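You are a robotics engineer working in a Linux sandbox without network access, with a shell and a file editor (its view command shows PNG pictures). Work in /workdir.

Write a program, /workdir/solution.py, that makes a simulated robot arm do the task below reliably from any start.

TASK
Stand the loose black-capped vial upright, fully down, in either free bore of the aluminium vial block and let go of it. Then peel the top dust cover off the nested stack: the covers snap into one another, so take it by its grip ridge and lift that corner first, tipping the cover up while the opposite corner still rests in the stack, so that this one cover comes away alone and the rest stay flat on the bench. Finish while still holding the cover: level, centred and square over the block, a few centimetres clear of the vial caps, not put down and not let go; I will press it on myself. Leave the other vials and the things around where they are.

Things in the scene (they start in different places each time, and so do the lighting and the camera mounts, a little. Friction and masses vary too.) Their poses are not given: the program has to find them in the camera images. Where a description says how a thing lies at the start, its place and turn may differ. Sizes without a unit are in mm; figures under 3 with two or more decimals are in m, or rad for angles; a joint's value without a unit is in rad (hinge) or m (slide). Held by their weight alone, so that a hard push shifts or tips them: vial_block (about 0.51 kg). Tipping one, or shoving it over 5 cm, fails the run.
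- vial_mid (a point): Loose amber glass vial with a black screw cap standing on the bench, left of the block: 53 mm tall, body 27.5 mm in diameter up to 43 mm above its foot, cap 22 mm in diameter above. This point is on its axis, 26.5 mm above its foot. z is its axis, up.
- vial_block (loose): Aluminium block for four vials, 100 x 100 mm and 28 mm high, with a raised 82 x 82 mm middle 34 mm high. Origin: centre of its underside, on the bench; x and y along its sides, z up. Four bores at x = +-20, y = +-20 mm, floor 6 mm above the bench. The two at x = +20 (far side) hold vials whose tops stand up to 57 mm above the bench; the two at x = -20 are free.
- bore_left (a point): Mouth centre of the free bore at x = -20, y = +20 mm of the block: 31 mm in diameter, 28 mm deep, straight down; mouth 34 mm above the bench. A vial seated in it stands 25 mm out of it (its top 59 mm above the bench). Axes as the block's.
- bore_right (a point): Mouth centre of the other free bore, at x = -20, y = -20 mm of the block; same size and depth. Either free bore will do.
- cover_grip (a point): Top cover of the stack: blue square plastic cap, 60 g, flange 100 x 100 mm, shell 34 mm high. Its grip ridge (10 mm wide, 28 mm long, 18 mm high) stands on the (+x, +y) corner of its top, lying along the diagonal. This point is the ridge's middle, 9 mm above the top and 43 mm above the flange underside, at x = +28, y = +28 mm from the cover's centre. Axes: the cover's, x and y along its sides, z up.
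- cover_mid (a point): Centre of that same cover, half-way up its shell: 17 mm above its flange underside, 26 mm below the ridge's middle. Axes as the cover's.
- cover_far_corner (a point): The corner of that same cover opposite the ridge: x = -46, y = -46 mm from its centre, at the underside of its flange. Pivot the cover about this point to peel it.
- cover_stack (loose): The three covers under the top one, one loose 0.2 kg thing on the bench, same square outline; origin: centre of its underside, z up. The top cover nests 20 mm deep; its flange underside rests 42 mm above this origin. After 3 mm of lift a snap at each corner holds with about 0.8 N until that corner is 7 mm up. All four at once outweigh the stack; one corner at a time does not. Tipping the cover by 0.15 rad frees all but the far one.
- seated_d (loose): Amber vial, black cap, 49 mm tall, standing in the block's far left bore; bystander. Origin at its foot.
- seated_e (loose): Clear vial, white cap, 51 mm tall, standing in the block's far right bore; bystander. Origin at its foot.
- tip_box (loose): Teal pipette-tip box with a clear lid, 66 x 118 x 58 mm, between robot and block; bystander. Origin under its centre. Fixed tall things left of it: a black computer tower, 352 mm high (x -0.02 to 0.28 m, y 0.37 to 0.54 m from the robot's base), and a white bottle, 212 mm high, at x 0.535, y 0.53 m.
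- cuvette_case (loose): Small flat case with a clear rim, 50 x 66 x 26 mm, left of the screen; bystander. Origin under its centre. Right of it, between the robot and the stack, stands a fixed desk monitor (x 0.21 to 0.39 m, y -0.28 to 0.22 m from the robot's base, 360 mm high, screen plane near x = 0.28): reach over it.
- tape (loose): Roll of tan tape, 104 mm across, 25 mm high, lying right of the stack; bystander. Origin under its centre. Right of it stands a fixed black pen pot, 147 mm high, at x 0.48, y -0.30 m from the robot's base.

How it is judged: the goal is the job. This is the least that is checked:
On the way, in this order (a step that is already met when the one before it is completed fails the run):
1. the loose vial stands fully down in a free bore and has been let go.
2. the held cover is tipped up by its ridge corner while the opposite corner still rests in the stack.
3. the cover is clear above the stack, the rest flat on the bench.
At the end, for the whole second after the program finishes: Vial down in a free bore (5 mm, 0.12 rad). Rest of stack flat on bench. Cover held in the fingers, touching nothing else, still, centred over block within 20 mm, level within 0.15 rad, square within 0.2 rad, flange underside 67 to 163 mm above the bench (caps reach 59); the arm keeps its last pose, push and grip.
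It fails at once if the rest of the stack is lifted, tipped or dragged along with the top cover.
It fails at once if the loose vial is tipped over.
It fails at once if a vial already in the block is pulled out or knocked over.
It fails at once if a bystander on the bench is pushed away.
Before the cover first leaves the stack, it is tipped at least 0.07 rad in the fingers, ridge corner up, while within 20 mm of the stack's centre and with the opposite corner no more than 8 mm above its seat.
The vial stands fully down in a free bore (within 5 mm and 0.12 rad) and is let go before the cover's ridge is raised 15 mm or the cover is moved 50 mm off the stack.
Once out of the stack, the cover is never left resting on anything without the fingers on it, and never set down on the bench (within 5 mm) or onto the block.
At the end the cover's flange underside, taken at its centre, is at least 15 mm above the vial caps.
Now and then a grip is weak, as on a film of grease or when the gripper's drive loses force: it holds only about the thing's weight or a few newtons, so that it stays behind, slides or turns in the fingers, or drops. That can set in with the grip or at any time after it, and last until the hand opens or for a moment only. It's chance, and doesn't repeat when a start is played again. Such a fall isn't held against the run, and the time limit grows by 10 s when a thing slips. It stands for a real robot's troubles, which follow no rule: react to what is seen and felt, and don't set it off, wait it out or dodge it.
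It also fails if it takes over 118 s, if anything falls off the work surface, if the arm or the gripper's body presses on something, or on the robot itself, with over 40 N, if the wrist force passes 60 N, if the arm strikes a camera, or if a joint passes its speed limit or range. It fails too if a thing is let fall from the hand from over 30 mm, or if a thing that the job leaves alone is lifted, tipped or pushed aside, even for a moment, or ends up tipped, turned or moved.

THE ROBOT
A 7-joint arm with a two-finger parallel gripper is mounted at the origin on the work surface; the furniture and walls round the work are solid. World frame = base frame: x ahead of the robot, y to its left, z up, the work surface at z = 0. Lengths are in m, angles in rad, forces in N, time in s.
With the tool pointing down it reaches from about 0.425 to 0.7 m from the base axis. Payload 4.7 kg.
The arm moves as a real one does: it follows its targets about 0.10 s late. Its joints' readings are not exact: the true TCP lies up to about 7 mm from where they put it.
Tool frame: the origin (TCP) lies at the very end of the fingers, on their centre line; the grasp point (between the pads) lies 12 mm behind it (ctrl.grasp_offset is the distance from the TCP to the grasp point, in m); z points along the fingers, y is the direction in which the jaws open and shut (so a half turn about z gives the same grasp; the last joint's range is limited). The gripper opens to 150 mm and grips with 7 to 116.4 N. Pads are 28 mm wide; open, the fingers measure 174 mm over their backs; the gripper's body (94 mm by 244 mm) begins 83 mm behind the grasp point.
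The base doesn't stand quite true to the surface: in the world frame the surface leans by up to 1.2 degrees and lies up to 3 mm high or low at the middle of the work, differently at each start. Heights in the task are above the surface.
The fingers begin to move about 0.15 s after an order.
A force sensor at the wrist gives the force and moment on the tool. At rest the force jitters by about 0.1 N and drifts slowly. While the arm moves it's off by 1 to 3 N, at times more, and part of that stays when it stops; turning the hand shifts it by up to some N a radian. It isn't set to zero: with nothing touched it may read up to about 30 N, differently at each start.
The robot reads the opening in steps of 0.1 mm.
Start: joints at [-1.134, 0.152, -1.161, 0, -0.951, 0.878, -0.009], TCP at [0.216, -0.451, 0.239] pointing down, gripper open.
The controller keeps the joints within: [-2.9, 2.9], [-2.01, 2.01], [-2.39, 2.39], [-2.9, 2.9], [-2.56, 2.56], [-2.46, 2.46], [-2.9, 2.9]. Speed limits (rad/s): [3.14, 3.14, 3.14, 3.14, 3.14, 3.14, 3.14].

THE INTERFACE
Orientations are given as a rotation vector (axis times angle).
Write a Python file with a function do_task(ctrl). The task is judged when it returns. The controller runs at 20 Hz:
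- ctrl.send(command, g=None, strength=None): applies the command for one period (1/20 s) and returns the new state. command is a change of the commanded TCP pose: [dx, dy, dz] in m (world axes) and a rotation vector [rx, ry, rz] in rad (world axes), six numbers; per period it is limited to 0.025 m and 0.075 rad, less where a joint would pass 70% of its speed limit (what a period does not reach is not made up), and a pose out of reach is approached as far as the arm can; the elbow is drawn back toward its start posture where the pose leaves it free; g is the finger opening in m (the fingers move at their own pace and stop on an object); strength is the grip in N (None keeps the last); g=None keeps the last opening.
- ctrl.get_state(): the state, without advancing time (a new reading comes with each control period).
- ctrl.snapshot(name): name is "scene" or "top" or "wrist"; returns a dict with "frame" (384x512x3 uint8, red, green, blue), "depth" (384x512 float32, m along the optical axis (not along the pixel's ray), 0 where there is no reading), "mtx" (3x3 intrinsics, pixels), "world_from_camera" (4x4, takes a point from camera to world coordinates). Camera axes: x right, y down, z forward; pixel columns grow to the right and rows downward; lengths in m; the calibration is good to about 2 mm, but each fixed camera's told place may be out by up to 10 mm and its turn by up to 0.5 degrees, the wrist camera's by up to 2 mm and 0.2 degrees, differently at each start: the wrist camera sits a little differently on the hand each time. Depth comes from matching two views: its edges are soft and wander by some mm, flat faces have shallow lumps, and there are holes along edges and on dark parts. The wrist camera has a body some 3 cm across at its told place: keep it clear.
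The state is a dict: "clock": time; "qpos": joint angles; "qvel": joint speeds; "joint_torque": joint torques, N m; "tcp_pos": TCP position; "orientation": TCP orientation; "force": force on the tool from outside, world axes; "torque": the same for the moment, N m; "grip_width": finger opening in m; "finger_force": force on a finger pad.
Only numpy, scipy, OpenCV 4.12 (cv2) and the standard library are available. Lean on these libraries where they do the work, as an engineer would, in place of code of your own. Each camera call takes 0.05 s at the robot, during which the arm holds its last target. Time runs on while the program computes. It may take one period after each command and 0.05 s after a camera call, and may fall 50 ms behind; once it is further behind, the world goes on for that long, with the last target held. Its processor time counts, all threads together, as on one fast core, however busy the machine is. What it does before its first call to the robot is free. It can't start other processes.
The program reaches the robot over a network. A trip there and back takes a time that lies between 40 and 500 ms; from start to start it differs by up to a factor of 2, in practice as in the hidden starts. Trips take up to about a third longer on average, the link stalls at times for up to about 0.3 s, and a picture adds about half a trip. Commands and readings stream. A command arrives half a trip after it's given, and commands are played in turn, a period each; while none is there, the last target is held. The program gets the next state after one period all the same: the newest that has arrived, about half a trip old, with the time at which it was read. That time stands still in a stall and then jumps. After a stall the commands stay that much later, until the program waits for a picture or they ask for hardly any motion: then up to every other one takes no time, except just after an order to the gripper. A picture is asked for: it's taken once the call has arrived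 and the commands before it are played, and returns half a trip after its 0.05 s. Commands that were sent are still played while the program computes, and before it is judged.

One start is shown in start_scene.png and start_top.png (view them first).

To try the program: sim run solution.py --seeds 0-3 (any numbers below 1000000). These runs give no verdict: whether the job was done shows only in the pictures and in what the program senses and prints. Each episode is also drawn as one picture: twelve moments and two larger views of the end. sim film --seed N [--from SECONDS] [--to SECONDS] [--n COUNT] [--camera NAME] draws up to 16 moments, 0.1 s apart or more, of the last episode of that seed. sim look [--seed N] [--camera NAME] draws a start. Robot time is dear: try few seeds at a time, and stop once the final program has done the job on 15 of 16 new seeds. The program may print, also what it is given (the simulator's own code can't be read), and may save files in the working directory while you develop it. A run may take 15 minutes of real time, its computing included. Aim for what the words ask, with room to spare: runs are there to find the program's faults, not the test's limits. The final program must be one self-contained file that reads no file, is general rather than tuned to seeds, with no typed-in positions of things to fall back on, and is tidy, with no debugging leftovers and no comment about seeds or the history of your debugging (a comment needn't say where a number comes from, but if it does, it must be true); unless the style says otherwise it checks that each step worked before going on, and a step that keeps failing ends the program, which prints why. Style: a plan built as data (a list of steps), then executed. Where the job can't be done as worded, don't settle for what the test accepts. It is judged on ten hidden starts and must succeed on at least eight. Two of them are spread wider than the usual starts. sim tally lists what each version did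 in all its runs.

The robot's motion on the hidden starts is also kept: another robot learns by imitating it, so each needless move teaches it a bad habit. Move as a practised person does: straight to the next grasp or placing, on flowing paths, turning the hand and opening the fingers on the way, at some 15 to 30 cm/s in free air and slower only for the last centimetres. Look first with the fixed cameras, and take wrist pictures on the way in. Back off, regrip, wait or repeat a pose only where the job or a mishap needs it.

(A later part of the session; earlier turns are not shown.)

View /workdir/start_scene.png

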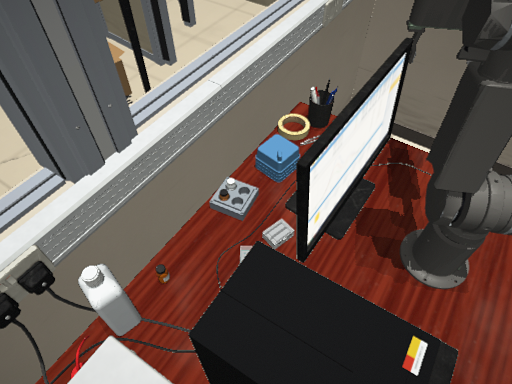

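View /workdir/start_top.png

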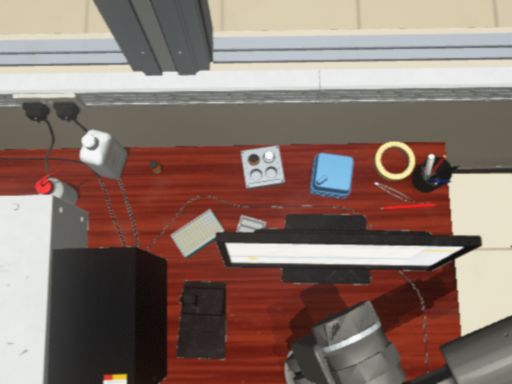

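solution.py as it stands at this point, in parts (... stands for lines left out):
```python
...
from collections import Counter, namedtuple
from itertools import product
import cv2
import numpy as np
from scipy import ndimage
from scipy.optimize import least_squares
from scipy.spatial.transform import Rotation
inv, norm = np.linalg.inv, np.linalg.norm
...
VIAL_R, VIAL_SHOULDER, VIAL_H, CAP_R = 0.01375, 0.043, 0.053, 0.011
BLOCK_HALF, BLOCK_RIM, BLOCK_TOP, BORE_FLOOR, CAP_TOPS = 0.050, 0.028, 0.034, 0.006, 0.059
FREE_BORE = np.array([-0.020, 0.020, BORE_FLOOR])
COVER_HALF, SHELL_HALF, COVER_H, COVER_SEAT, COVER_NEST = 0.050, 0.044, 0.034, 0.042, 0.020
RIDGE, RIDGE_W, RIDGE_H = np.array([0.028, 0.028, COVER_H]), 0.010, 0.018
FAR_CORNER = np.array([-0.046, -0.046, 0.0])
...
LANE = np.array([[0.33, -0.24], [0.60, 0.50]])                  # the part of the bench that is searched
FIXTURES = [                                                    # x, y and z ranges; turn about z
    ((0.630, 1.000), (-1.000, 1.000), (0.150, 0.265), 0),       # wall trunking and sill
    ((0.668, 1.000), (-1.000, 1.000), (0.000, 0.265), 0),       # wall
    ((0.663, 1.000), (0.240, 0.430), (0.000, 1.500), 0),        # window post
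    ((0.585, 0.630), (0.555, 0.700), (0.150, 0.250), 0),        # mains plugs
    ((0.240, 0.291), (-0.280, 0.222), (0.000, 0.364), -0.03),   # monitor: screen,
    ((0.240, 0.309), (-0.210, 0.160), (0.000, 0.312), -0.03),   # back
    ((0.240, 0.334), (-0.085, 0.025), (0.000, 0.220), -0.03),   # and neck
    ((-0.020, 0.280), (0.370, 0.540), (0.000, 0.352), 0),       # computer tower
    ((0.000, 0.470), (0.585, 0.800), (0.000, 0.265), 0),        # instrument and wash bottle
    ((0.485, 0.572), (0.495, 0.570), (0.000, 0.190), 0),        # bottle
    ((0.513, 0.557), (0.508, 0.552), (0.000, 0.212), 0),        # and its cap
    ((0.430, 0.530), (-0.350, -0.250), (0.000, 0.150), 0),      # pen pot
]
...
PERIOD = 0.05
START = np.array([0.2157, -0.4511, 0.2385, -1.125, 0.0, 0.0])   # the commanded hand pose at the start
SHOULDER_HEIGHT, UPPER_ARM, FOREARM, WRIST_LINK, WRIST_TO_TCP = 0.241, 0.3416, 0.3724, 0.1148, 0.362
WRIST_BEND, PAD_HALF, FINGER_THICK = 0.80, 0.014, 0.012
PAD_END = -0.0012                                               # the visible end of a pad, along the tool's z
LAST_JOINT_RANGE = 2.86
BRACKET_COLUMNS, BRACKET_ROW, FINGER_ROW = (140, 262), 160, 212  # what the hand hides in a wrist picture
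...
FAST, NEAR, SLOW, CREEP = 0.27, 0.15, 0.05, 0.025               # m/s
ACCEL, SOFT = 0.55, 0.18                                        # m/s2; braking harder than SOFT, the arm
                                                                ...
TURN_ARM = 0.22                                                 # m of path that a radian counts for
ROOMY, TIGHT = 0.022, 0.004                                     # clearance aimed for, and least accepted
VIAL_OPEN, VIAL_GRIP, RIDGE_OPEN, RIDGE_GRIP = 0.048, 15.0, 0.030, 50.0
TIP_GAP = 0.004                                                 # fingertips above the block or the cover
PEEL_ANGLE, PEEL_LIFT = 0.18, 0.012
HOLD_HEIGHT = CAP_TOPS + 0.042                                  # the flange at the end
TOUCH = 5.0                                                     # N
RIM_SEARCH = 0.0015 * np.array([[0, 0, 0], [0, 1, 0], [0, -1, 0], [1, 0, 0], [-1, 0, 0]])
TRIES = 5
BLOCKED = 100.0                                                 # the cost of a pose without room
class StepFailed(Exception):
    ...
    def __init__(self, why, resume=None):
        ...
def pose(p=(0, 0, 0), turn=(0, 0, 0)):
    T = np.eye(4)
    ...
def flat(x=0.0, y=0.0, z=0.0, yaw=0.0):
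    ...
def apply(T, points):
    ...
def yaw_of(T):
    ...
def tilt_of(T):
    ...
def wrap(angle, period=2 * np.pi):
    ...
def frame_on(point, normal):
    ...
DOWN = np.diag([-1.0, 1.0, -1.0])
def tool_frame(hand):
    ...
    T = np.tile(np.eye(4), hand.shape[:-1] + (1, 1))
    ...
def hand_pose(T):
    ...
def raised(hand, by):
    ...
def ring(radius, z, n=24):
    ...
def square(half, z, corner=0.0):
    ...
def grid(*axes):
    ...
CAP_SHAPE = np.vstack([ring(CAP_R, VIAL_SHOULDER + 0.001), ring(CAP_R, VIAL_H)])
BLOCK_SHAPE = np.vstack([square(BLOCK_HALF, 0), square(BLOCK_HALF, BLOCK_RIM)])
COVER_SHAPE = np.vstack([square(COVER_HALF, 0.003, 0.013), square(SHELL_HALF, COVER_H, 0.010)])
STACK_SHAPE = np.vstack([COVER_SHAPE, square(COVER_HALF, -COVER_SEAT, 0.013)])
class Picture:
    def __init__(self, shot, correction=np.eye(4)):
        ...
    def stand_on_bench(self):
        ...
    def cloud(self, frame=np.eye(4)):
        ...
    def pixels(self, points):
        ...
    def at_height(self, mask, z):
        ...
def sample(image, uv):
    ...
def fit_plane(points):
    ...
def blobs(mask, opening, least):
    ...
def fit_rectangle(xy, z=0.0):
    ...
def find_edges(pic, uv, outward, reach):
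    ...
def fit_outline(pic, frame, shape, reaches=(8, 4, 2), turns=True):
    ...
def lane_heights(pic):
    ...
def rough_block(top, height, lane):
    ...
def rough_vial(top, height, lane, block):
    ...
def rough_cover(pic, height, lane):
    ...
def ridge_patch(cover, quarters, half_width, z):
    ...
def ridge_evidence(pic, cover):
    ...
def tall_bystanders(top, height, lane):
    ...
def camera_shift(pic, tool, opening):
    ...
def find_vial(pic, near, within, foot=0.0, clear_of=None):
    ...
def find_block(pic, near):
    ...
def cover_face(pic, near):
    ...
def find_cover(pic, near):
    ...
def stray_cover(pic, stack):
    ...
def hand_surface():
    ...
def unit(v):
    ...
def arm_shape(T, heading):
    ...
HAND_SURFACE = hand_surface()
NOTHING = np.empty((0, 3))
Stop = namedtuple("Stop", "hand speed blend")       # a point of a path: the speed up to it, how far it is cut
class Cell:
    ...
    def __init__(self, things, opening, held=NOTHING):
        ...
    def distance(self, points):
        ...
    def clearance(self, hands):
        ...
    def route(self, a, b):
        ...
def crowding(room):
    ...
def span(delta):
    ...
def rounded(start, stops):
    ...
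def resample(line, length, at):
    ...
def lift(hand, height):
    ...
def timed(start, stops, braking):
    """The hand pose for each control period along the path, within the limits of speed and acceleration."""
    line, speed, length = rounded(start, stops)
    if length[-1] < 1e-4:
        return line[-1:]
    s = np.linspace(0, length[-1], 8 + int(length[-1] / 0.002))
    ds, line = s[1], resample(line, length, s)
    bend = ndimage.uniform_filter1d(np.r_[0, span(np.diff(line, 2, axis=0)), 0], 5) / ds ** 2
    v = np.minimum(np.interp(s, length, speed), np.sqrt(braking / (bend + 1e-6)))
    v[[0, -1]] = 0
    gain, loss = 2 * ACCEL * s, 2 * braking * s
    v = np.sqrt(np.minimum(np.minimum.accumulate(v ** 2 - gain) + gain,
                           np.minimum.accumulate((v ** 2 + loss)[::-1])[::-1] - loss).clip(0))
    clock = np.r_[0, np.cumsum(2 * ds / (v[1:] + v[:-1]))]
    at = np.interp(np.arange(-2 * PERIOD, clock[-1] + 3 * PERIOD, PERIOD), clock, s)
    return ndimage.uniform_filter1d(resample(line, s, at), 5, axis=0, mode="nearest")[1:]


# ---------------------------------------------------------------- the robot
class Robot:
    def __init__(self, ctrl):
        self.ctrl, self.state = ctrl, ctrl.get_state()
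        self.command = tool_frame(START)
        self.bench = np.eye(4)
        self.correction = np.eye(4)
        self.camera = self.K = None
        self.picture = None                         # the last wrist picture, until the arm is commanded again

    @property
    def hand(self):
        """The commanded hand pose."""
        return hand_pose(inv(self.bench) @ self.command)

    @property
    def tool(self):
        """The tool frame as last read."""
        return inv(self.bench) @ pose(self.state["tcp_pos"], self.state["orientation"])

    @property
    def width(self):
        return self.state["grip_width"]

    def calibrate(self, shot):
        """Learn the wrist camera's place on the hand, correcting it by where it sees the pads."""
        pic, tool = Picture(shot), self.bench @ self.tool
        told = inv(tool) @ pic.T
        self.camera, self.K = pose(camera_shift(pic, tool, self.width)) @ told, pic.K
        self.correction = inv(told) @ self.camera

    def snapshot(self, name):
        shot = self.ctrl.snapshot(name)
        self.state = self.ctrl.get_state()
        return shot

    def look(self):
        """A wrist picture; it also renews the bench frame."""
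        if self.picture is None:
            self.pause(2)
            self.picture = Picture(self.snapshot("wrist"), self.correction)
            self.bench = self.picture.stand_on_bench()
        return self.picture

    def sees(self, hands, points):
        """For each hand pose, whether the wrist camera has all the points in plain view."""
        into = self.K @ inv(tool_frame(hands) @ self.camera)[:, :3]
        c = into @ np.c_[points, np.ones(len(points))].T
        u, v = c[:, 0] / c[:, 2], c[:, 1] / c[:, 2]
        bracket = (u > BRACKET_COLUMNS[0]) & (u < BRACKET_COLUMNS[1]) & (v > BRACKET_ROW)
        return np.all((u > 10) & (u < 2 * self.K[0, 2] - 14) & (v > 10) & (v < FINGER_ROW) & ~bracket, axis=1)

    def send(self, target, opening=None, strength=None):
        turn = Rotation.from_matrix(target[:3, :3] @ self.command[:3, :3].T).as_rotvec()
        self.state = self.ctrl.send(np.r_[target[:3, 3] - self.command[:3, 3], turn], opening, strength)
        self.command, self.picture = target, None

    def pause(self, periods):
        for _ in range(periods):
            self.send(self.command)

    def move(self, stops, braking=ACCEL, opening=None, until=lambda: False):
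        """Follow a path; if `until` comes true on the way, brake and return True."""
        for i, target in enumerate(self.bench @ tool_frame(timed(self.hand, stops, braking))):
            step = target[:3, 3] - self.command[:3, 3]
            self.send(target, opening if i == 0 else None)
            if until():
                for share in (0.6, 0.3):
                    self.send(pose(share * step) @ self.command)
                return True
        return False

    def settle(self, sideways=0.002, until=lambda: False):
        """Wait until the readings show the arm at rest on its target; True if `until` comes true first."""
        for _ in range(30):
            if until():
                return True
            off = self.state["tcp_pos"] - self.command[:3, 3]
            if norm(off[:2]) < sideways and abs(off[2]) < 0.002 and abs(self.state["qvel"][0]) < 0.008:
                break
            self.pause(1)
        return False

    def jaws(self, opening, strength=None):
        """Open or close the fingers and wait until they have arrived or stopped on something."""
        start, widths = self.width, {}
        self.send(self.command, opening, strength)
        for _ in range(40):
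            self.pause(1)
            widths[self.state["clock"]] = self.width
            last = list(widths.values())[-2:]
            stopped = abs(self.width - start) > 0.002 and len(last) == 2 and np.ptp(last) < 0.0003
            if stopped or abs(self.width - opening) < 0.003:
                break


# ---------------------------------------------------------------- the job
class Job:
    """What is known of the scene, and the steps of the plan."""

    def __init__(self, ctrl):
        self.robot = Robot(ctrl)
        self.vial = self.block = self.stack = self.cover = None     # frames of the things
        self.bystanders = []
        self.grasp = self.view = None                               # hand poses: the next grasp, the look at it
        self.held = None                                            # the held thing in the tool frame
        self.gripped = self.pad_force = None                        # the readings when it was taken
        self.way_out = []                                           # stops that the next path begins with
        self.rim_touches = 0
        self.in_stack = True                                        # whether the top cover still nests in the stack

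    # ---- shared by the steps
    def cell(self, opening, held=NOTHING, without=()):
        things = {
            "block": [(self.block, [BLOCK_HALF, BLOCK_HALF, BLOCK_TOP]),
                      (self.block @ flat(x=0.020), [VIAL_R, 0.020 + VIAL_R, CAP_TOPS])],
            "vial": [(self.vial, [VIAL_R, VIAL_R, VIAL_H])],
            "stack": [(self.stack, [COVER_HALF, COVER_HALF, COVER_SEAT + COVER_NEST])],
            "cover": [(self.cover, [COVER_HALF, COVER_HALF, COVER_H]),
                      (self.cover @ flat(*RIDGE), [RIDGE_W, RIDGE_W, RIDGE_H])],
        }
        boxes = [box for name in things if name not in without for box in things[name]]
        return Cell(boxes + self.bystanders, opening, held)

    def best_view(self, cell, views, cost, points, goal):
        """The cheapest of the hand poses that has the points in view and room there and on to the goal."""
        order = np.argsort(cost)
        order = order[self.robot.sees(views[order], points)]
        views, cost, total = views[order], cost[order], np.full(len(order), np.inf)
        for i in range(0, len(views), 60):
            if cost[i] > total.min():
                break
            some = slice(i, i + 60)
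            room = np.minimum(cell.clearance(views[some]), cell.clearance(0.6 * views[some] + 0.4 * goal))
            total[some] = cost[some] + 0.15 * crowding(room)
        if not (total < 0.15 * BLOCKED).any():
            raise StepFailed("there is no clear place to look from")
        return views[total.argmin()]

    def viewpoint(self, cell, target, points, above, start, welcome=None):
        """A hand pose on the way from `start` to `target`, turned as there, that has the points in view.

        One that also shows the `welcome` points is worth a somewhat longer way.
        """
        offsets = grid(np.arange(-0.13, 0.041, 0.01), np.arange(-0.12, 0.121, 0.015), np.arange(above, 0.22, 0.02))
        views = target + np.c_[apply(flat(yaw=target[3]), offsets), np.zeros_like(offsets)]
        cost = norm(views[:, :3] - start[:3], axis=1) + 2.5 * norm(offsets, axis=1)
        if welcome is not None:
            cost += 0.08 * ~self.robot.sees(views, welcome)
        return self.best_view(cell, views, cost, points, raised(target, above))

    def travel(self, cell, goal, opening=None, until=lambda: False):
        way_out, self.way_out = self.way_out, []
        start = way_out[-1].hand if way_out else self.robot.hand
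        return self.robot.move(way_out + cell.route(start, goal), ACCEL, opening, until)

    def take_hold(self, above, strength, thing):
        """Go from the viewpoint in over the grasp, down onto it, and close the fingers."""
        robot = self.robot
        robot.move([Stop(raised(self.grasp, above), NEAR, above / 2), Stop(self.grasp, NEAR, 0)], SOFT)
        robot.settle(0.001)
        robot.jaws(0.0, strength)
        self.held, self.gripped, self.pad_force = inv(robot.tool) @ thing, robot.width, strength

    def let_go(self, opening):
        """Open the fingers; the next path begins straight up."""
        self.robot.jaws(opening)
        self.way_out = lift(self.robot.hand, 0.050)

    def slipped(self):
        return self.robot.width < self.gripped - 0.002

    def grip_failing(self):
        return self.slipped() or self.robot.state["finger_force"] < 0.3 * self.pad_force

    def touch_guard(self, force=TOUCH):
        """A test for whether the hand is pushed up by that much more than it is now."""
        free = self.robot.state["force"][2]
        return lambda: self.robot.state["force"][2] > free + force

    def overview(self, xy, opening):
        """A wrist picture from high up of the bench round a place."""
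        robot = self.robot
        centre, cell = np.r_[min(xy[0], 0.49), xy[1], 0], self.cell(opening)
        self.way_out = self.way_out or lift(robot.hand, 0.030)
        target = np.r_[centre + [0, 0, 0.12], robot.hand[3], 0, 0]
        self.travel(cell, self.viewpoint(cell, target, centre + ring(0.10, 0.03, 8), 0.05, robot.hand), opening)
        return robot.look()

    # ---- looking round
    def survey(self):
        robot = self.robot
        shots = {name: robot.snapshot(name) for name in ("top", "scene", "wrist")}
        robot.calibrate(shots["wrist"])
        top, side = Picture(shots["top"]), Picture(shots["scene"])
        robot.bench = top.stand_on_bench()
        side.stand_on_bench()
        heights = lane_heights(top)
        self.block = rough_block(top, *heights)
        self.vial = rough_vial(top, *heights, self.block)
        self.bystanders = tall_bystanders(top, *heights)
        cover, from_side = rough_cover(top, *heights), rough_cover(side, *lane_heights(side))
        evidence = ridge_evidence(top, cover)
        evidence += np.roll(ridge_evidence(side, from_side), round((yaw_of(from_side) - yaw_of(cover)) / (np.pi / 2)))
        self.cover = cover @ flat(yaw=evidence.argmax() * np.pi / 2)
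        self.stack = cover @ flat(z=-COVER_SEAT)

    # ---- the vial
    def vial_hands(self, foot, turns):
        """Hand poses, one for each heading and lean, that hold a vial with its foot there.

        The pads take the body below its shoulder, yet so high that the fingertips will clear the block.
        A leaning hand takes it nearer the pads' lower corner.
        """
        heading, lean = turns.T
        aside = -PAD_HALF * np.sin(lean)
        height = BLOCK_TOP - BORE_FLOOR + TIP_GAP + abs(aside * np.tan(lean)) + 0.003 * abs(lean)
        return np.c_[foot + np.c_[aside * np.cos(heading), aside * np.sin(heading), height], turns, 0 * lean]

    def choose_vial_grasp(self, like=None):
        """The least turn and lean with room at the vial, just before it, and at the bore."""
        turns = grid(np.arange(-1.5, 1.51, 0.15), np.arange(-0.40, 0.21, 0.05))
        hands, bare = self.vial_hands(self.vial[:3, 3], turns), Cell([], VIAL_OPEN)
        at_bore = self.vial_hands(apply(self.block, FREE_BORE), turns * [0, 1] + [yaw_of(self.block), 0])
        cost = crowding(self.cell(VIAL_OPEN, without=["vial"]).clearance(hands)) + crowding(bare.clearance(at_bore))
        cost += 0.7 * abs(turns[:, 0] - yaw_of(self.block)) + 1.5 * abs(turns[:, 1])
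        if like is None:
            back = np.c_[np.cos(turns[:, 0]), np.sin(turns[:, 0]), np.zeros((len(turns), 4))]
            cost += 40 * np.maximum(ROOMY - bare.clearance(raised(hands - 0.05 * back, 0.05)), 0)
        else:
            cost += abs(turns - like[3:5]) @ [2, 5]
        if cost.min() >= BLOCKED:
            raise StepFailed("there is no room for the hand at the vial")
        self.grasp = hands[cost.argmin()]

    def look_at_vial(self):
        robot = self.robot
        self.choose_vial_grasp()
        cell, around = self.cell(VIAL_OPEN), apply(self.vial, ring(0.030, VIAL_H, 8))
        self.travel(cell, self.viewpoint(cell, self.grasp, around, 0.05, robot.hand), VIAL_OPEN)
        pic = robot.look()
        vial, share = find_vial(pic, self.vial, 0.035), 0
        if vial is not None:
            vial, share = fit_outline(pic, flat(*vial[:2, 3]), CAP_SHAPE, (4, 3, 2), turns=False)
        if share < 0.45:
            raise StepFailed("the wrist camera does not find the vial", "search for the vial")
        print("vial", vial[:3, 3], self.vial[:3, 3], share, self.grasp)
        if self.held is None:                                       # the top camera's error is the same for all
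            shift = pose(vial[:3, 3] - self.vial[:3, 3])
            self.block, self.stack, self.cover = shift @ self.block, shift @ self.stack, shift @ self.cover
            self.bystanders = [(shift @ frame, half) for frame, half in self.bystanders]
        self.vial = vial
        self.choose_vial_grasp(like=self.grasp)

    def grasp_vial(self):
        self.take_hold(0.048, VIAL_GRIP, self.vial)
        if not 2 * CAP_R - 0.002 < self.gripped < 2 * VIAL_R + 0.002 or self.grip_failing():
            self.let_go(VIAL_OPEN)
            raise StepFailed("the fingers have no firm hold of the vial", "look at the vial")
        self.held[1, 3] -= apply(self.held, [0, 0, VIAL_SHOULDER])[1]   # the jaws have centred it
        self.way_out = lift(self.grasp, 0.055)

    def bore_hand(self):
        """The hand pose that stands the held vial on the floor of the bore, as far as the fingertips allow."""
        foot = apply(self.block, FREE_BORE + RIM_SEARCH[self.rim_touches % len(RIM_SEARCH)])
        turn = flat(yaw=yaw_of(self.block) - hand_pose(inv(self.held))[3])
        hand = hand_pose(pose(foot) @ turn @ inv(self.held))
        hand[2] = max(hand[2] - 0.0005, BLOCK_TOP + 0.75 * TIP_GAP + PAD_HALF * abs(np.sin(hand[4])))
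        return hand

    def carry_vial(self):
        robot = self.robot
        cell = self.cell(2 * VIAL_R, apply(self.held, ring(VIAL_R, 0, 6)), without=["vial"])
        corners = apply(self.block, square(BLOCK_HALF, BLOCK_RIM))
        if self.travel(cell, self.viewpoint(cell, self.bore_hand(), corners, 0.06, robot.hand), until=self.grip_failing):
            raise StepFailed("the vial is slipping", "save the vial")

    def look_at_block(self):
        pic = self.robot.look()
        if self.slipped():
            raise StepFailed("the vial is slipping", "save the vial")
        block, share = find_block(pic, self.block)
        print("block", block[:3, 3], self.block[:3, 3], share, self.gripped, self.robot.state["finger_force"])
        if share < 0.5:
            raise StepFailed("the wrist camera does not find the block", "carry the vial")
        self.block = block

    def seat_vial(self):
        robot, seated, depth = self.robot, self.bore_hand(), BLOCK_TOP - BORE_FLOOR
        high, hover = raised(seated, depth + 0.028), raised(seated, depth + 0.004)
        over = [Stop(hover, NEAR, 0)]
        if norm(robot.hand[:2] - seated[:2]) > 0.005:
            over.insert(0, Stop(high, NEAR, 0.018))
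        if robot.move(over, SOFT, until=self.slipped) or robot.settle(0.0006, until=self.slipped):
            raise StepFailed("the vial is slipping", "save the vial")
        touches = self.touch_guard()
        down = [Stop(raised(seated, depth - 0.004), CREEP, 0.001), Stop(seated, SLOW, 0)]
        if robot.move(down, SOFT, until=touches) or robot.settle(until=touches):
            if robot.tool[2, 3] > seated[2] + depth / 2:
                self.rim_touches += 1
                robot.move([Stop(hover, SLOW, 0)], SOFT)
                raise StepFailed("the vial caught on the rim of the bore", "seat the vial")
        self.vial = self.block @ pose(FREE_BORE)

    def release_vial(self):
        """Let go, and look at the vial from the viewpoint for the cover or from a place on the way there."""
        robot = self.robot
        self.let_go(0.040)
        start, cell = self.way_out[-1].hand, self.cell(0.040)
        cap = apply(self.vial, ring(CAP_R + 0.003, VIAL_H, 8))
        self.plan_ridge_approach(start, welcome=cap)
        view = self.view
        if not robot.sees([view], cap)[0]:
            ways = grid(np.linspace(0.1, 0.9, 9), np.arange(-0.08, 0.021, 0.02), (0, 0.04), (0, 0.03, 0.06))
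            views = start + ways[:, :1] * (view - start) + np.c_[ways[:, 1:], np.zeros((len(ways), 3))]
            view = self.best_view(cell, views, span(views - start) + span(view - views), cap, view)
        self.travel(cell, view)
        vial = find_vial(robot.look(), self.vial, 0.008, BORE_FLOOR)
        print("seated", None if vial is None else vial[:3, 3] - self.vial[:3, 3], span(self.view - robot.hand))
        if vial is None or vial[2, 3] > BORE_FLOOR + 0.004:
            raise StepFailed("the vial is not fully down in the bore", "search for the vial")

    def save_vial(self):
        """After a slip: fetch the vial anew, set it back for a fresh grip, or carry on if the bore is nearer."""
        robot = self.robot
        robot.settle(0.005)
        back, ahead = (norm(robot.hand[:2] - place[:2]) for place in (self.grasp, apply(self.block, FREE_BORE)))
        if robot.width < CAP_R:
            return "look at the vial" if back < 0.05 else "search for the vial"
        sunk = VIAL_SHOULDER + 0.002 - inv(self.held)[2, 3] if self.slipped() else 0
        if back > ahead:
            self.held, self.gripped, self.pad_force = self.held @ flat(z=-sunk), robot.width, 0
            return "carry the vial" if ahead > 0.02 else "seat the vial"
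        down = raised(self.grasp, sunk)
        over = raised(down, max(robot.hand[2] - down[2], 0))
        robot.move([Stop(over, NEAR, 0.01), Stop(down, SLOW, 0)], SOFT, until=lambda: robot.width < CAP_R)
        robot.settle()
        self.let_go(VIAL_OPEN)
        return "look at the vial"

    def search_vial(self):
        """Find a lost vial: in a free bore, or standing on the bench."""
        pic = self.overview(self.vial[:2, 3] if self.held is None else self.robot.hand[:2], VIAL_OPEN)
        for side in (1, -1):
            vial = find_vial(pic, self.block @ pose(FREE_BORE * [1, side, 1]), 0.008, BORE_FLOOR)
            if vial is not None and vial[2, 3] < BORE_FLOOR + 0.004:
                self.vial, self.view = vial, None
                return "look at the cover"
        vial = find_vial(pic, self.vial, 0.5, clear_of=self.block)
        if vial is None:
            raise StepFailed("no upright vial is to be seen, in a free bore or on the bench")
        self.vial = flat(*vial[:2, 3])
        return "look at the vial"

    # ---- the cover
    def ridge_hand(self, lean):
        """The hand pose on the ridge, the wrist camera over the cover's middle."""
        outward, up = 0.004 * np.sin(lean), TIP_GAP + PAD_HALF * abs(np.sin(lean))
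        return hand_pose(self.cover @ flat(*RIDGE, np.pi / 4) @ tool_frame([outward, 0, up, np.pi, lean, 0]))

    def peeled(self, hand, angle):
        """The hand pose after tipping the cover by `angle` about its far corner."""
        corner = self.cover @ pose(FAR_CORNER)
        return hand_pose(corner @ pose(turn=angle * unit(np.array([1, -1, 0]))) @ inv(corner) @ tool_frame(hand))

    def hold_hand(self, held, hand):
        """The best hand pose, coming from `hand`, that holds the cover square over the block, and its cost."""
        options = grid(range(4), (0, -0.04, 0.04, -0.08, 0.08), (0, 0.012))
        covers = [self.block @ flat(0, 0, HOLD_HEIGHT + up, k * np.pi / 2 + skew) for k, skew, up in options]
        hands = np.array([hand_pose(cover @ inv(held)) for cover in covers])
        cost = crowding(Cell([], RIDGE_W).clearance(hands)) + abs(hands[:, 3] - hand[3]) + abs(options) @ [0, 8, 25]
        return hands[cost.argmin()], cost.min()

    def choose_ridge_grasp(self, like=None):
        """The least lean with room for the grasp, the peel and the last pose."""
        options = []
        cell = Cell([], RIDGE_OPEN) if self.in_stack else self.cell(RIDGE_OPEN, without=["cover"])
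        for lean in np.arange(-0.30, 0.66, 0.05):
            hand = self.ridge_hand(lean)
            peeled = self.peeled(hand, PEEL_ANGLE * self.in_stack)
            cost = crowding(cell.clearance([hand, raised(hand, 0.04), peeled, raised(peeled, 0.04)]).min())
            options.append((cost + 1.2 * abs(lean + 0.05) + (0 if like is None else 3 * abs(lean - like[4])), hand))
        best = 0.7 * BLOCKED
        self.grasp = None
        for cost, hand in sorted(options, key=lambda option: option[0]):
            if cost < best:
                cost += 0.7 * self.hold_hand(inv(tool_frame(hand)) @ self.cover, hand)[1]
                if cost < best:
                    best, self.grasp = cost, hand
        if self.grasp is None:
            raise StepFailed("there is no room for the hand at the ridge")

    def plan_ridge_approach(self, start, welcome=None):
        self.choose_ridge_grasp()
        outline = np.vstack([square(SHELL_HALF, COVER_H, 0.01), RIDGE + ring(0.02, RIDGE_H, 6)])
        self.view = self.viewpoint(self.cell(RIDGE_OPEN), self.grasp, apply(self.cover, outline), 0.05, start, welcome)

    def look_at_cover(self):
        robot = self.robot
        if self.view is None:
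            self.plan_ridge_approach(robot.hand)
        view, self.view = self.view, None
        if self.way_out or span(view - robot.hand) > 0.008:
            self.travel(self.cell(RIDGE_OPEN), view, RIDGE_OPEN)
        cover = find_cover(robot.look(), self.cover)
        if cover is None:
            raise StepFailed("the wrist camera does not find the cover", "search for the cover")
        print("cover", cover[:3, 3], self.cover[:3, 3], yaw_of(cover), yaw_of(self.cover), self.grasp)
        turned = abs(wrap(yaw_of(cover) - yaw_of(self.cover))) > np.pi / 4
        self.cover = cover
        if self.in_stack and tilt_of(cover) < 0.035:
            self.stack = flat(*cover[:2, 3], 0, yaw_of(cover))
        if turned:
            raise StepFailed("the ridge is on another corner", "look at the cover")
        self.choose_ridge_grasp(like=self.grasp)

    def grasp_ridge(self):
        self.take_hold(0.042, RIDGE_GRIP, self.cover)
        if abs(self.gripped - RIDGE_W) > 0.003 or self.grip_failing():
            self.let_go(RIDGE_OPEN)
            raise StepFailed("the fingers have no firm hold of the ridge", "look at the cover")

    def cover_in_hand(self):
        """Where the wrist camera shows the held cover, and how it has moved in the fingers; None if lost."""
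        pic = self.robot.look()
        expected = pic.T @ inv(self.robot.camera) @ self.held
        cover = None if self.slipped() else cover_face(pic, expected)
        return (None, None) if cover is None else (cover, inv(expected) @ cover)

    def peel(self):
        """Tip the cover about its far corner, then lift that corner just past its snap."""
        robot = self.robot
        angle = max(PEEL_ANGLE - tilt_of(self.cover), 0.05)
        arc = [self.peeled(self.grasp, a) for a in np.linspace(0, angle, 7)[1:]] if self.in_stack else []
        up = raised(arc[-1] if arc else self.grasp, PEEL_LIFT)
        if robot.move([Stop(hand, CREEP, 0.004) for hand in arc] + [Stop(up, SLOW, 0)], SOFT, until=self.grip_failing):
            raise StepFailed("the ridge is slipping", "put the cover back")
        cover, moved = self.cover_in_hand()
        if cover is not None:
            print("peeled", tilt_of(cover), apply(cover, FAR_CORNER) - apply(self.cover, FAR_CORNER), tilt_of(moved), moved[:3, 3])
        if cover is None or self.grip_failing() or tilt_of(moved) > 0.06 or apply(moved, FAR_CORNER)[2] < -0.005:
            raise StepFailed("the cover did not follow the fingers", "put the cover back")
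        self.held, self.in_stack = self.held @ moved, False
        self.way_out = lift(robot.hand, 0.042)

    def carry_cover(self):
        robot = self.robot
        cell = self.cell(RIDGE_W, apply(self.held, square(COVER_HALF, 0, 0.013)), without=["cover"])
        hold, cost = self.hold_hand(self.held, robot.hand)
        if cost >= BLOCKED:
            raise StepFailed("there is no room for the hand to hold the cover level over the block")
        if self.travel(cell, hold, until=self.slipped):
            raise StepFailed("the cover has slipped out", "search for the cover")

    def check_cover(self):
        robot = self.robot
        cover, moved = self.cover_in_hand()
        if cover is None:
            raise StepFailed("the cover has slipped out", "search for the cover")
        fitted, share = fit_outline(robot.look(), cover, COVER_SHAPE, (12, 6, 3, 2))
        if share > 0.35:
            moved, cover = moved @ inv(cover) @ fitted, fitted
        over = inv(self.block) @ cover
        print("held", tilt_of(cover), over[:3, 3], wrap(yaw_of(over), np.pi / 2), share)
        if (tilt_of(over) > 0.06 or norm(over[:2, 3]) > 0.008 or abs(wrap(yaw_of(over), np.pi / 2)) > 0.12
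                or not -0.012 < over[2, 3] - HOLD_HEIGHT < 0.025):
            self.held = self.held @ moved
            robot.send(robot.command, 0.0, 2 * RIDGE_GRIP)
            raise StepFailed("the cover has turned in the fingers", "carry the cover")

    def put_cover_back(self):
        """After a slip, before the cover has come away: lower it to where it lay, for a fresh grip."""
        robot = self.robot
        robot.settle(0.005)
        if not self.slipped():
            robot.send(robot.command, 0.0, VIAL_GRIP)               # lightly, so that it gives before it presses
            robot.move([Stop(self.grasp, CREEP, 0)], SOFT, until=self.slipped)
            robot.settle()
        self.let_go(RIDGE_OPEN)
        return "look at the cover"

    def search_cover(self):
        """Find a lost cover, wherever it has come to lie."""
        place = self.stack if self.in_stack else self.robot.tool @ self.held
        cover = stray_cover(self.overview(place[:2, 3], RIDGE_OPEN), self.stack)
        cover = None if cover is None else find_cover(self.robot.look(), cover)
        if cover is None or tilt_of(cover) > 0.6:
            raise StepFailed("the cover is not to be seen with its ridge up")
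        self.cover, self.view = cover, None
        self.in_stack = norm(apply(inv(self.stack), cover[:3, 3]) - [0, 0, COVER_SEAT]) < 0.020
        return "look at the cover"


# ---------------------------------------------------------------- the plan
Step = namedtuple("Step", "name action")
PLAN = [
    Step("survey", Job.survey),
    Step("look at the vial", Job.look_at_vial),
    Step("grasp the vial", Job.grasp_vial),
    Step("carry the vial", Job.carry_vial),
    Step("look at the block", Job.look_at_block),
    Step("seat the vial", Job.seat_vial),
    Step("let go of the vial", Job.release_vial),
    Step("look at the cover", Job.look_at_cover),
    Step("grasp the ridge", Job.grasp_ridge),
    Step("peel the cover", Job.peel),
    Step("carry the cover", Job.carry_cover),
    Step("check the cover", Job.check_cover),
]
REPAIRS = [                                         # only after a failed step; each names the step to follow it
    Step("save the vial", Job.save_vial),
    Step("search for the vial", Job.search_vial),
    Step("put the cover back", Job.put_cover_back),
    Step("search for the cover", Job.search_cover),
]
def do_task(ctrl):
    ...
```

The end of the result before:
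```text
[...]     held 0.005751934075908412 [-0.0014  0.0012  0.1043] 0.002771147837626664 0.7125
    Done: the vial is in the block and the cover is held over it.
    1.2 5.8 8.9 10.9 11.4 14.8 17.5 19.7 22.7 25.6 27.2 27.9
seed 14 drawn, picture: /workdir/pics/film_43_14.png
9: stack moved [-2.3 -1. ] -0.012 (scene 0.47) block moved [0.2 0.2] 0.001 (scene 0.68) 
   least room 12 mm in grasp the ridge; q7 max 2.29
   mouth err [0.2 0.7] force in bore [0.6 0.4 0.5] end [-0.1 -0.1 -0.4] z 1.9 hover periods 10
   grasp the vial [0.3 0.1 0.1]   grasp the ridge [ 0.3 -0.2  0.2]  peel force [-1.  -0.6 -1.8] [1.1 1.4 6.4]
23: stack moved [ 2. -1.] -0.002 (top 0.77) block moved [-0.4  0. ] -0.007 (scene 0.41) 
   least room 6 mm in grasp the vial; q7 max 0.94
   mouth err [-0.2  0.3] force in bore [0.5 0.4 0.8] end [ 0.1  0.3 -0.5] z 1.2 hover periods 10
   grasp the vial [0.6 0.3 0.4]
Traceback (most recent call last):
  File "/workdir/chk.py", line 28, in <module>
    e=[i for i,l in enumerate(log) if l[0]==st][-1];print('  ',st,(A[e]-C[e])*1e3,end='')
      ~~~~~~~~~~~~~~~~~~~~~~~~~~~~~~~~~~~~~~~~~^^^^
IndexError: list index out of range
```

```bash
cd /workdir; python3 - <<'E'
s=open('solution.py').read()
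def rep(a,b):
    global s
    assert s.count(a)==1,a
    s=s.replace(a,b)
rep("grid(np.linspace(0.1, 0.9, 9), np.arange(-0.08, 0.021, 0.02), (0, 0.04), (0, 0.03, 0.06))","grid(np.linspace(0, 0.9, 10), np.arange(-0.1, 0.041, 0.02), np.arange(-0.06, 0.1, 0.03), (0, 0.03, 0.06, 0.1))")
rep("span(views - start) + span(view - views), cap, view)","span(views - start) + span(view - views), cap)")
rep("def best_view(self, cell, views, cost, points, goal):","def best_view(self, cell, views, cost, points, goal=None):")
rep("room = np.minimum(cell.clearance(views[some]), cell.clearance(0.6 * views[some] + 0.4 * goal))","room = cell.clearance(views[some])\n            if goal is not None:\n                room = np.minimum(room, cell.clearance(0.6 * views[some] + 0.4 * goal))")
open('solution.py','w').write(s)
E
cat > fuzz.py <<'E'
import sys,pickle,io,contextlib,time
import solution as S
from solution import *
np.set_printoptions(precision=3,suppress=True,linewidth=200)
D=pickle.load(open('d/s0.pkl','rb'));CAM=inv(pose(D['s']['tcp_pos'],D['s']['orientation']))@D['wrist']['world_from_camera']
class C:
    def __init__(s): s.T=tool_frame(START);s.w=.15;s.n=0;s.log=[];s.f=0;s.step=''
    def get_state(s): return dict(clock=s.n*.05,tcp_pos=s.T[:3,3].copy(),orientation=Rotation.from_matrix(s.T[:3,:3]).as_rotvec(),qvel=np.zeros(7),force=np.zeros(3),grip_width=s.w,finger_force=50)
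    def send(s,c,g=None,strength=None):
        s.n+=1;s.T=s.T.copy();s.T[:3,3]+=c[:3];s.T[:3,:3]=cv2.Rodrigues(c[3:])[0]@s.T[:3,:3]
        if g is not None: s.w=g if g>0 else (.0255 if s.step=='grasp the vial' else .0098)
        s.log.append((s.step,hand_pose(s.T),s.w,norm(c[:3]),norm(c[3:])));return s.get_state()
def one(seed):
    r=np.random.default_rng(seed);U=r.uniform
    while 1:
        B=flat(U(.47,.515),U(.08,.23),0,U(-.27,.27));K=flat(U(.47,.515),U(-.1,.05),0,U(-.38,.38));V=flat(U(.36,.553),U(.22,.47))
        ok=lambda T:apply(T,square(.05,0,.01))[:,0].max()<.57
        if B[1,3]-K[1,3]>.122 and abs(apply(inv(B),V[:3,3])).max()>.09 and V[1,3]>B[1,3] and ok(B) and ok(K) and norm(V[:2,3]-[.535,.53])>.085: break
    CV=K@flat(0,0,.042,r.integers(4)*np.pi/2);e=pose([U(-.016,.016),U(-.014,.014),0]);c=C()
    class P: pass
    def look(self): self.pause(2);p=P();p.T=c.T@CAM;self.picture=p;return p
    def survey(j): j.robot.camera=CAM;j.robot.K=D['wrist']['mtx'];j.vial,j.block,j.stack,j.cover=[e@x for x in(V,B,K,CV)]
    S.Robot.look=look;S.find_vial=lambda p,n,w,foot=0,**k:V if foot==0 else n;S.fit_outline=lambda p,f,*a,**k:(f,1);S.find_block=lambda p,n:(B,1);S.find_cover=lambda p,n:CV;S.cover_face=lambda p,n:n
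    cpu={}
    def w(n,f):
        def g(j):
            c.step=n;t=time.process_time()
            try: return f(j)
            finally: cpu[n]=time.process_time()-t
        return g
    S.PLAN[:]=[Step(n,w(n,survey if n=='survey' else f)) for n,f in P0]
    o=io.StringIO()
    with contextlib.redirect_stdout(o): do_task(c)
    last=o.getvalue().splitlines()[-1];H=np.array([l[1] for l in c.log]);room=Cell([],.03).clearance(H);k=room.argmin()
    # fingers against the loose things, outside the steps that are meant to be close
    things=Cell([(B,[.05,.05,.034]),(B@flat(.02),[.014,.034,.059]),(K,[.05,.05,.062])],.048).clearance(H);k2=things.argmin()
    tag=f'{seed} V{V[:2,3]} B{B[:2,3]}{yaw_of(B):.2f} C{CV[:2,3]} d{np.degrees(yaw_of(CV))+45:.0f}'
    return tag,last,room[k],c.log[k][0],things[k2],c.log[k2][0],c.n*.05,max(cpu.values()),max(l[3] for l in c.log),max(l[4] for l in c.log)
P0=list(S.PLAN)
if __name__=='__main__':
    from multiprocessing import Pool
    R=Pool(4).map(one,range(int(sys.argv[1]),int(sys.argv[2])))
    for r in R:
        if not r[1].startswith('Done') or r[2]<.006 or r[4]<.001: print(r[0],r[1][:90],f'room {r[2]*1e3:.0f} {r[3]} things {r[4]*1e3:.0f} {r[5]}')
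    print('done',sum(r[1].startswith('Done') for r in R),len(R),'room pct',np.percentile([r[2] for r in R],[2,10,50]),'time/cpu/step/turn',np.percentile([r[6:] for r in R],[50,100],axis=0))
E
export OMP_NUM_THREADS=1 OPENBLAS_NUM_THREADS=1; time python3 fuzz.py 0 300
```

```text
multiprocessing.pool.RemoteTraceback: 
"""
Traceback (most recent call last):
  File "/workdir/fuzz.py", line 34, in one
    last=o.getvalue().splitlines()[-1];H=np.array([l[1] for l in c.log]);room=Cell([],.03).clearance(H);k=room.argmin()
                                                                              ~~~~~~~~~~~~~~~~~~~~~~^^^
  File "/workdir/solution.py", line 479, in clearance
    T = tool_frame(hands)
  File "/workdir/solution.py", line 120, in tool_frame
    T[..., :3, :3], T[..., :3, 3] = Rotation.from_euler("ZYX", hand[..., 3:]).as_matrix() @ DOWN, hand[..., :3]
                                    ~~~~~~~~~~~~~~~~~~~^^^^^^^^^^^^^^^^^^^^^^
  File "scipy/spatial/transform/_rotation.pyx", line 1428, in scipy.spatial.transform._rotation.Rotation.from_euler
  File "scipy/spatial/transform/_rotation.pyx", line 541, in scipy.spatial.transform._rotation._format_angles
ValueError: Expected `angles` to be at most 2-dimensional with width equal to number of axes specified, got (1, 0) for shape
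"""

The above exception was the direct cause of the following exception:

Traceback (most recent call last):
  File "/workdir/fuzz.py", line 42, in <module>
    R=Pool(4).map(one,range(int(sys.argv[1]),int(sys.argv[2])))
ValueError: Expected `angles` to be at most 2-dimensional with width equal to number of axes specified, got (1, 0) for shape

real	1m2.172s
user	3m54.269s
sys	0m5.677s
```

```bash
cd /workdir; sed -i "s/^    o=io.StringIO()/    o=io.StringIO();c.send(np.zeros(6))/" fuzz.py; export OMP_NUM_THREADS=1 OPENBLAS_NUM_THREADS=1; time python3 fuzz.py 0 300
```

```text
5 V[0.533 0.431] B[0.472 0.23 ]0.08 C[ 0.481 -0.035] d66 Done: the vial is in the block and the cover is held over it. room 6 carry the vial things 3 seat the vial
20 V[0.379 0.467] B[0.483 0.149]-0.20 C[ 0.494 -0.039] d-64 Done: the vial is in the block and the cover is held over it. room -2 grasp the vial things -2 grasp the vial
25 V[0.551 0.417] B[0.477 0.08 ]-0.15 C[ 0.487 -0.1  ] d212 Done: the vial is in the block and the cover is held over it. room 6 grasp the vial things 3 seat the vial
34 V[0.53  0.445] B[0.47  0.211]-0.14 C[ 0.499 -0.027] d148 Stopped at 'look at the vial': there is no room for the hand at the vial. room 101  things 101 
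43 V[0.474 0.456] B[0.484 0.223]0.18 C[ 0.494 -0.027] d-26 Done: the vial is in the block and the cover is held over it. room 5 grasp the vial things 3 seat the vial
55 V[0.376 0.463] B[0.473 0.154]-0.09 C[ 0.497 -0.094] d-52 Done: the vial is in the block and the cover is held over it. room -4 grasp the vial things -3 grasp the vial
96 V[0.378 0.46 ] B[0.503 0.19 ]0.03 C[ 0.492 -0.02 ] d143 Done: the vial is in the block and the cover is held over it. room 5 grasp the vial things 3 seat the vial
149 V[0.455 0.468] B[0.474 0.119]-0.15 C[ 0.503 -0.031] d-58 Done: the vial is in the block and the cover is held over it. room 5 seat the vial things 3 seat the vial
227 V[0.371 0.463] B[0.492 0.154]-0.18 C[0.487 0.028] d-52 Done: the vial is in the block and the cover is held over it. room 4 grasp the vial things 3 seat the vial
271 V[0.552 0.409] B[0.474 0.157]0.09 C[ 0.492 -0.067] d-59 Done: the vial is in the block and the cover is held over it. room 3 grasp the vial things 3 seat the vial
done 299 300 room pct [0.005 0.012 0.022] time/cpu/step/turn [[21.275  0.174  0.013  0.051]
 [24.3    0.431  0.013  0.061]]

real	0m51.560s
user	3m15.971s
sys	0m4.133s
```

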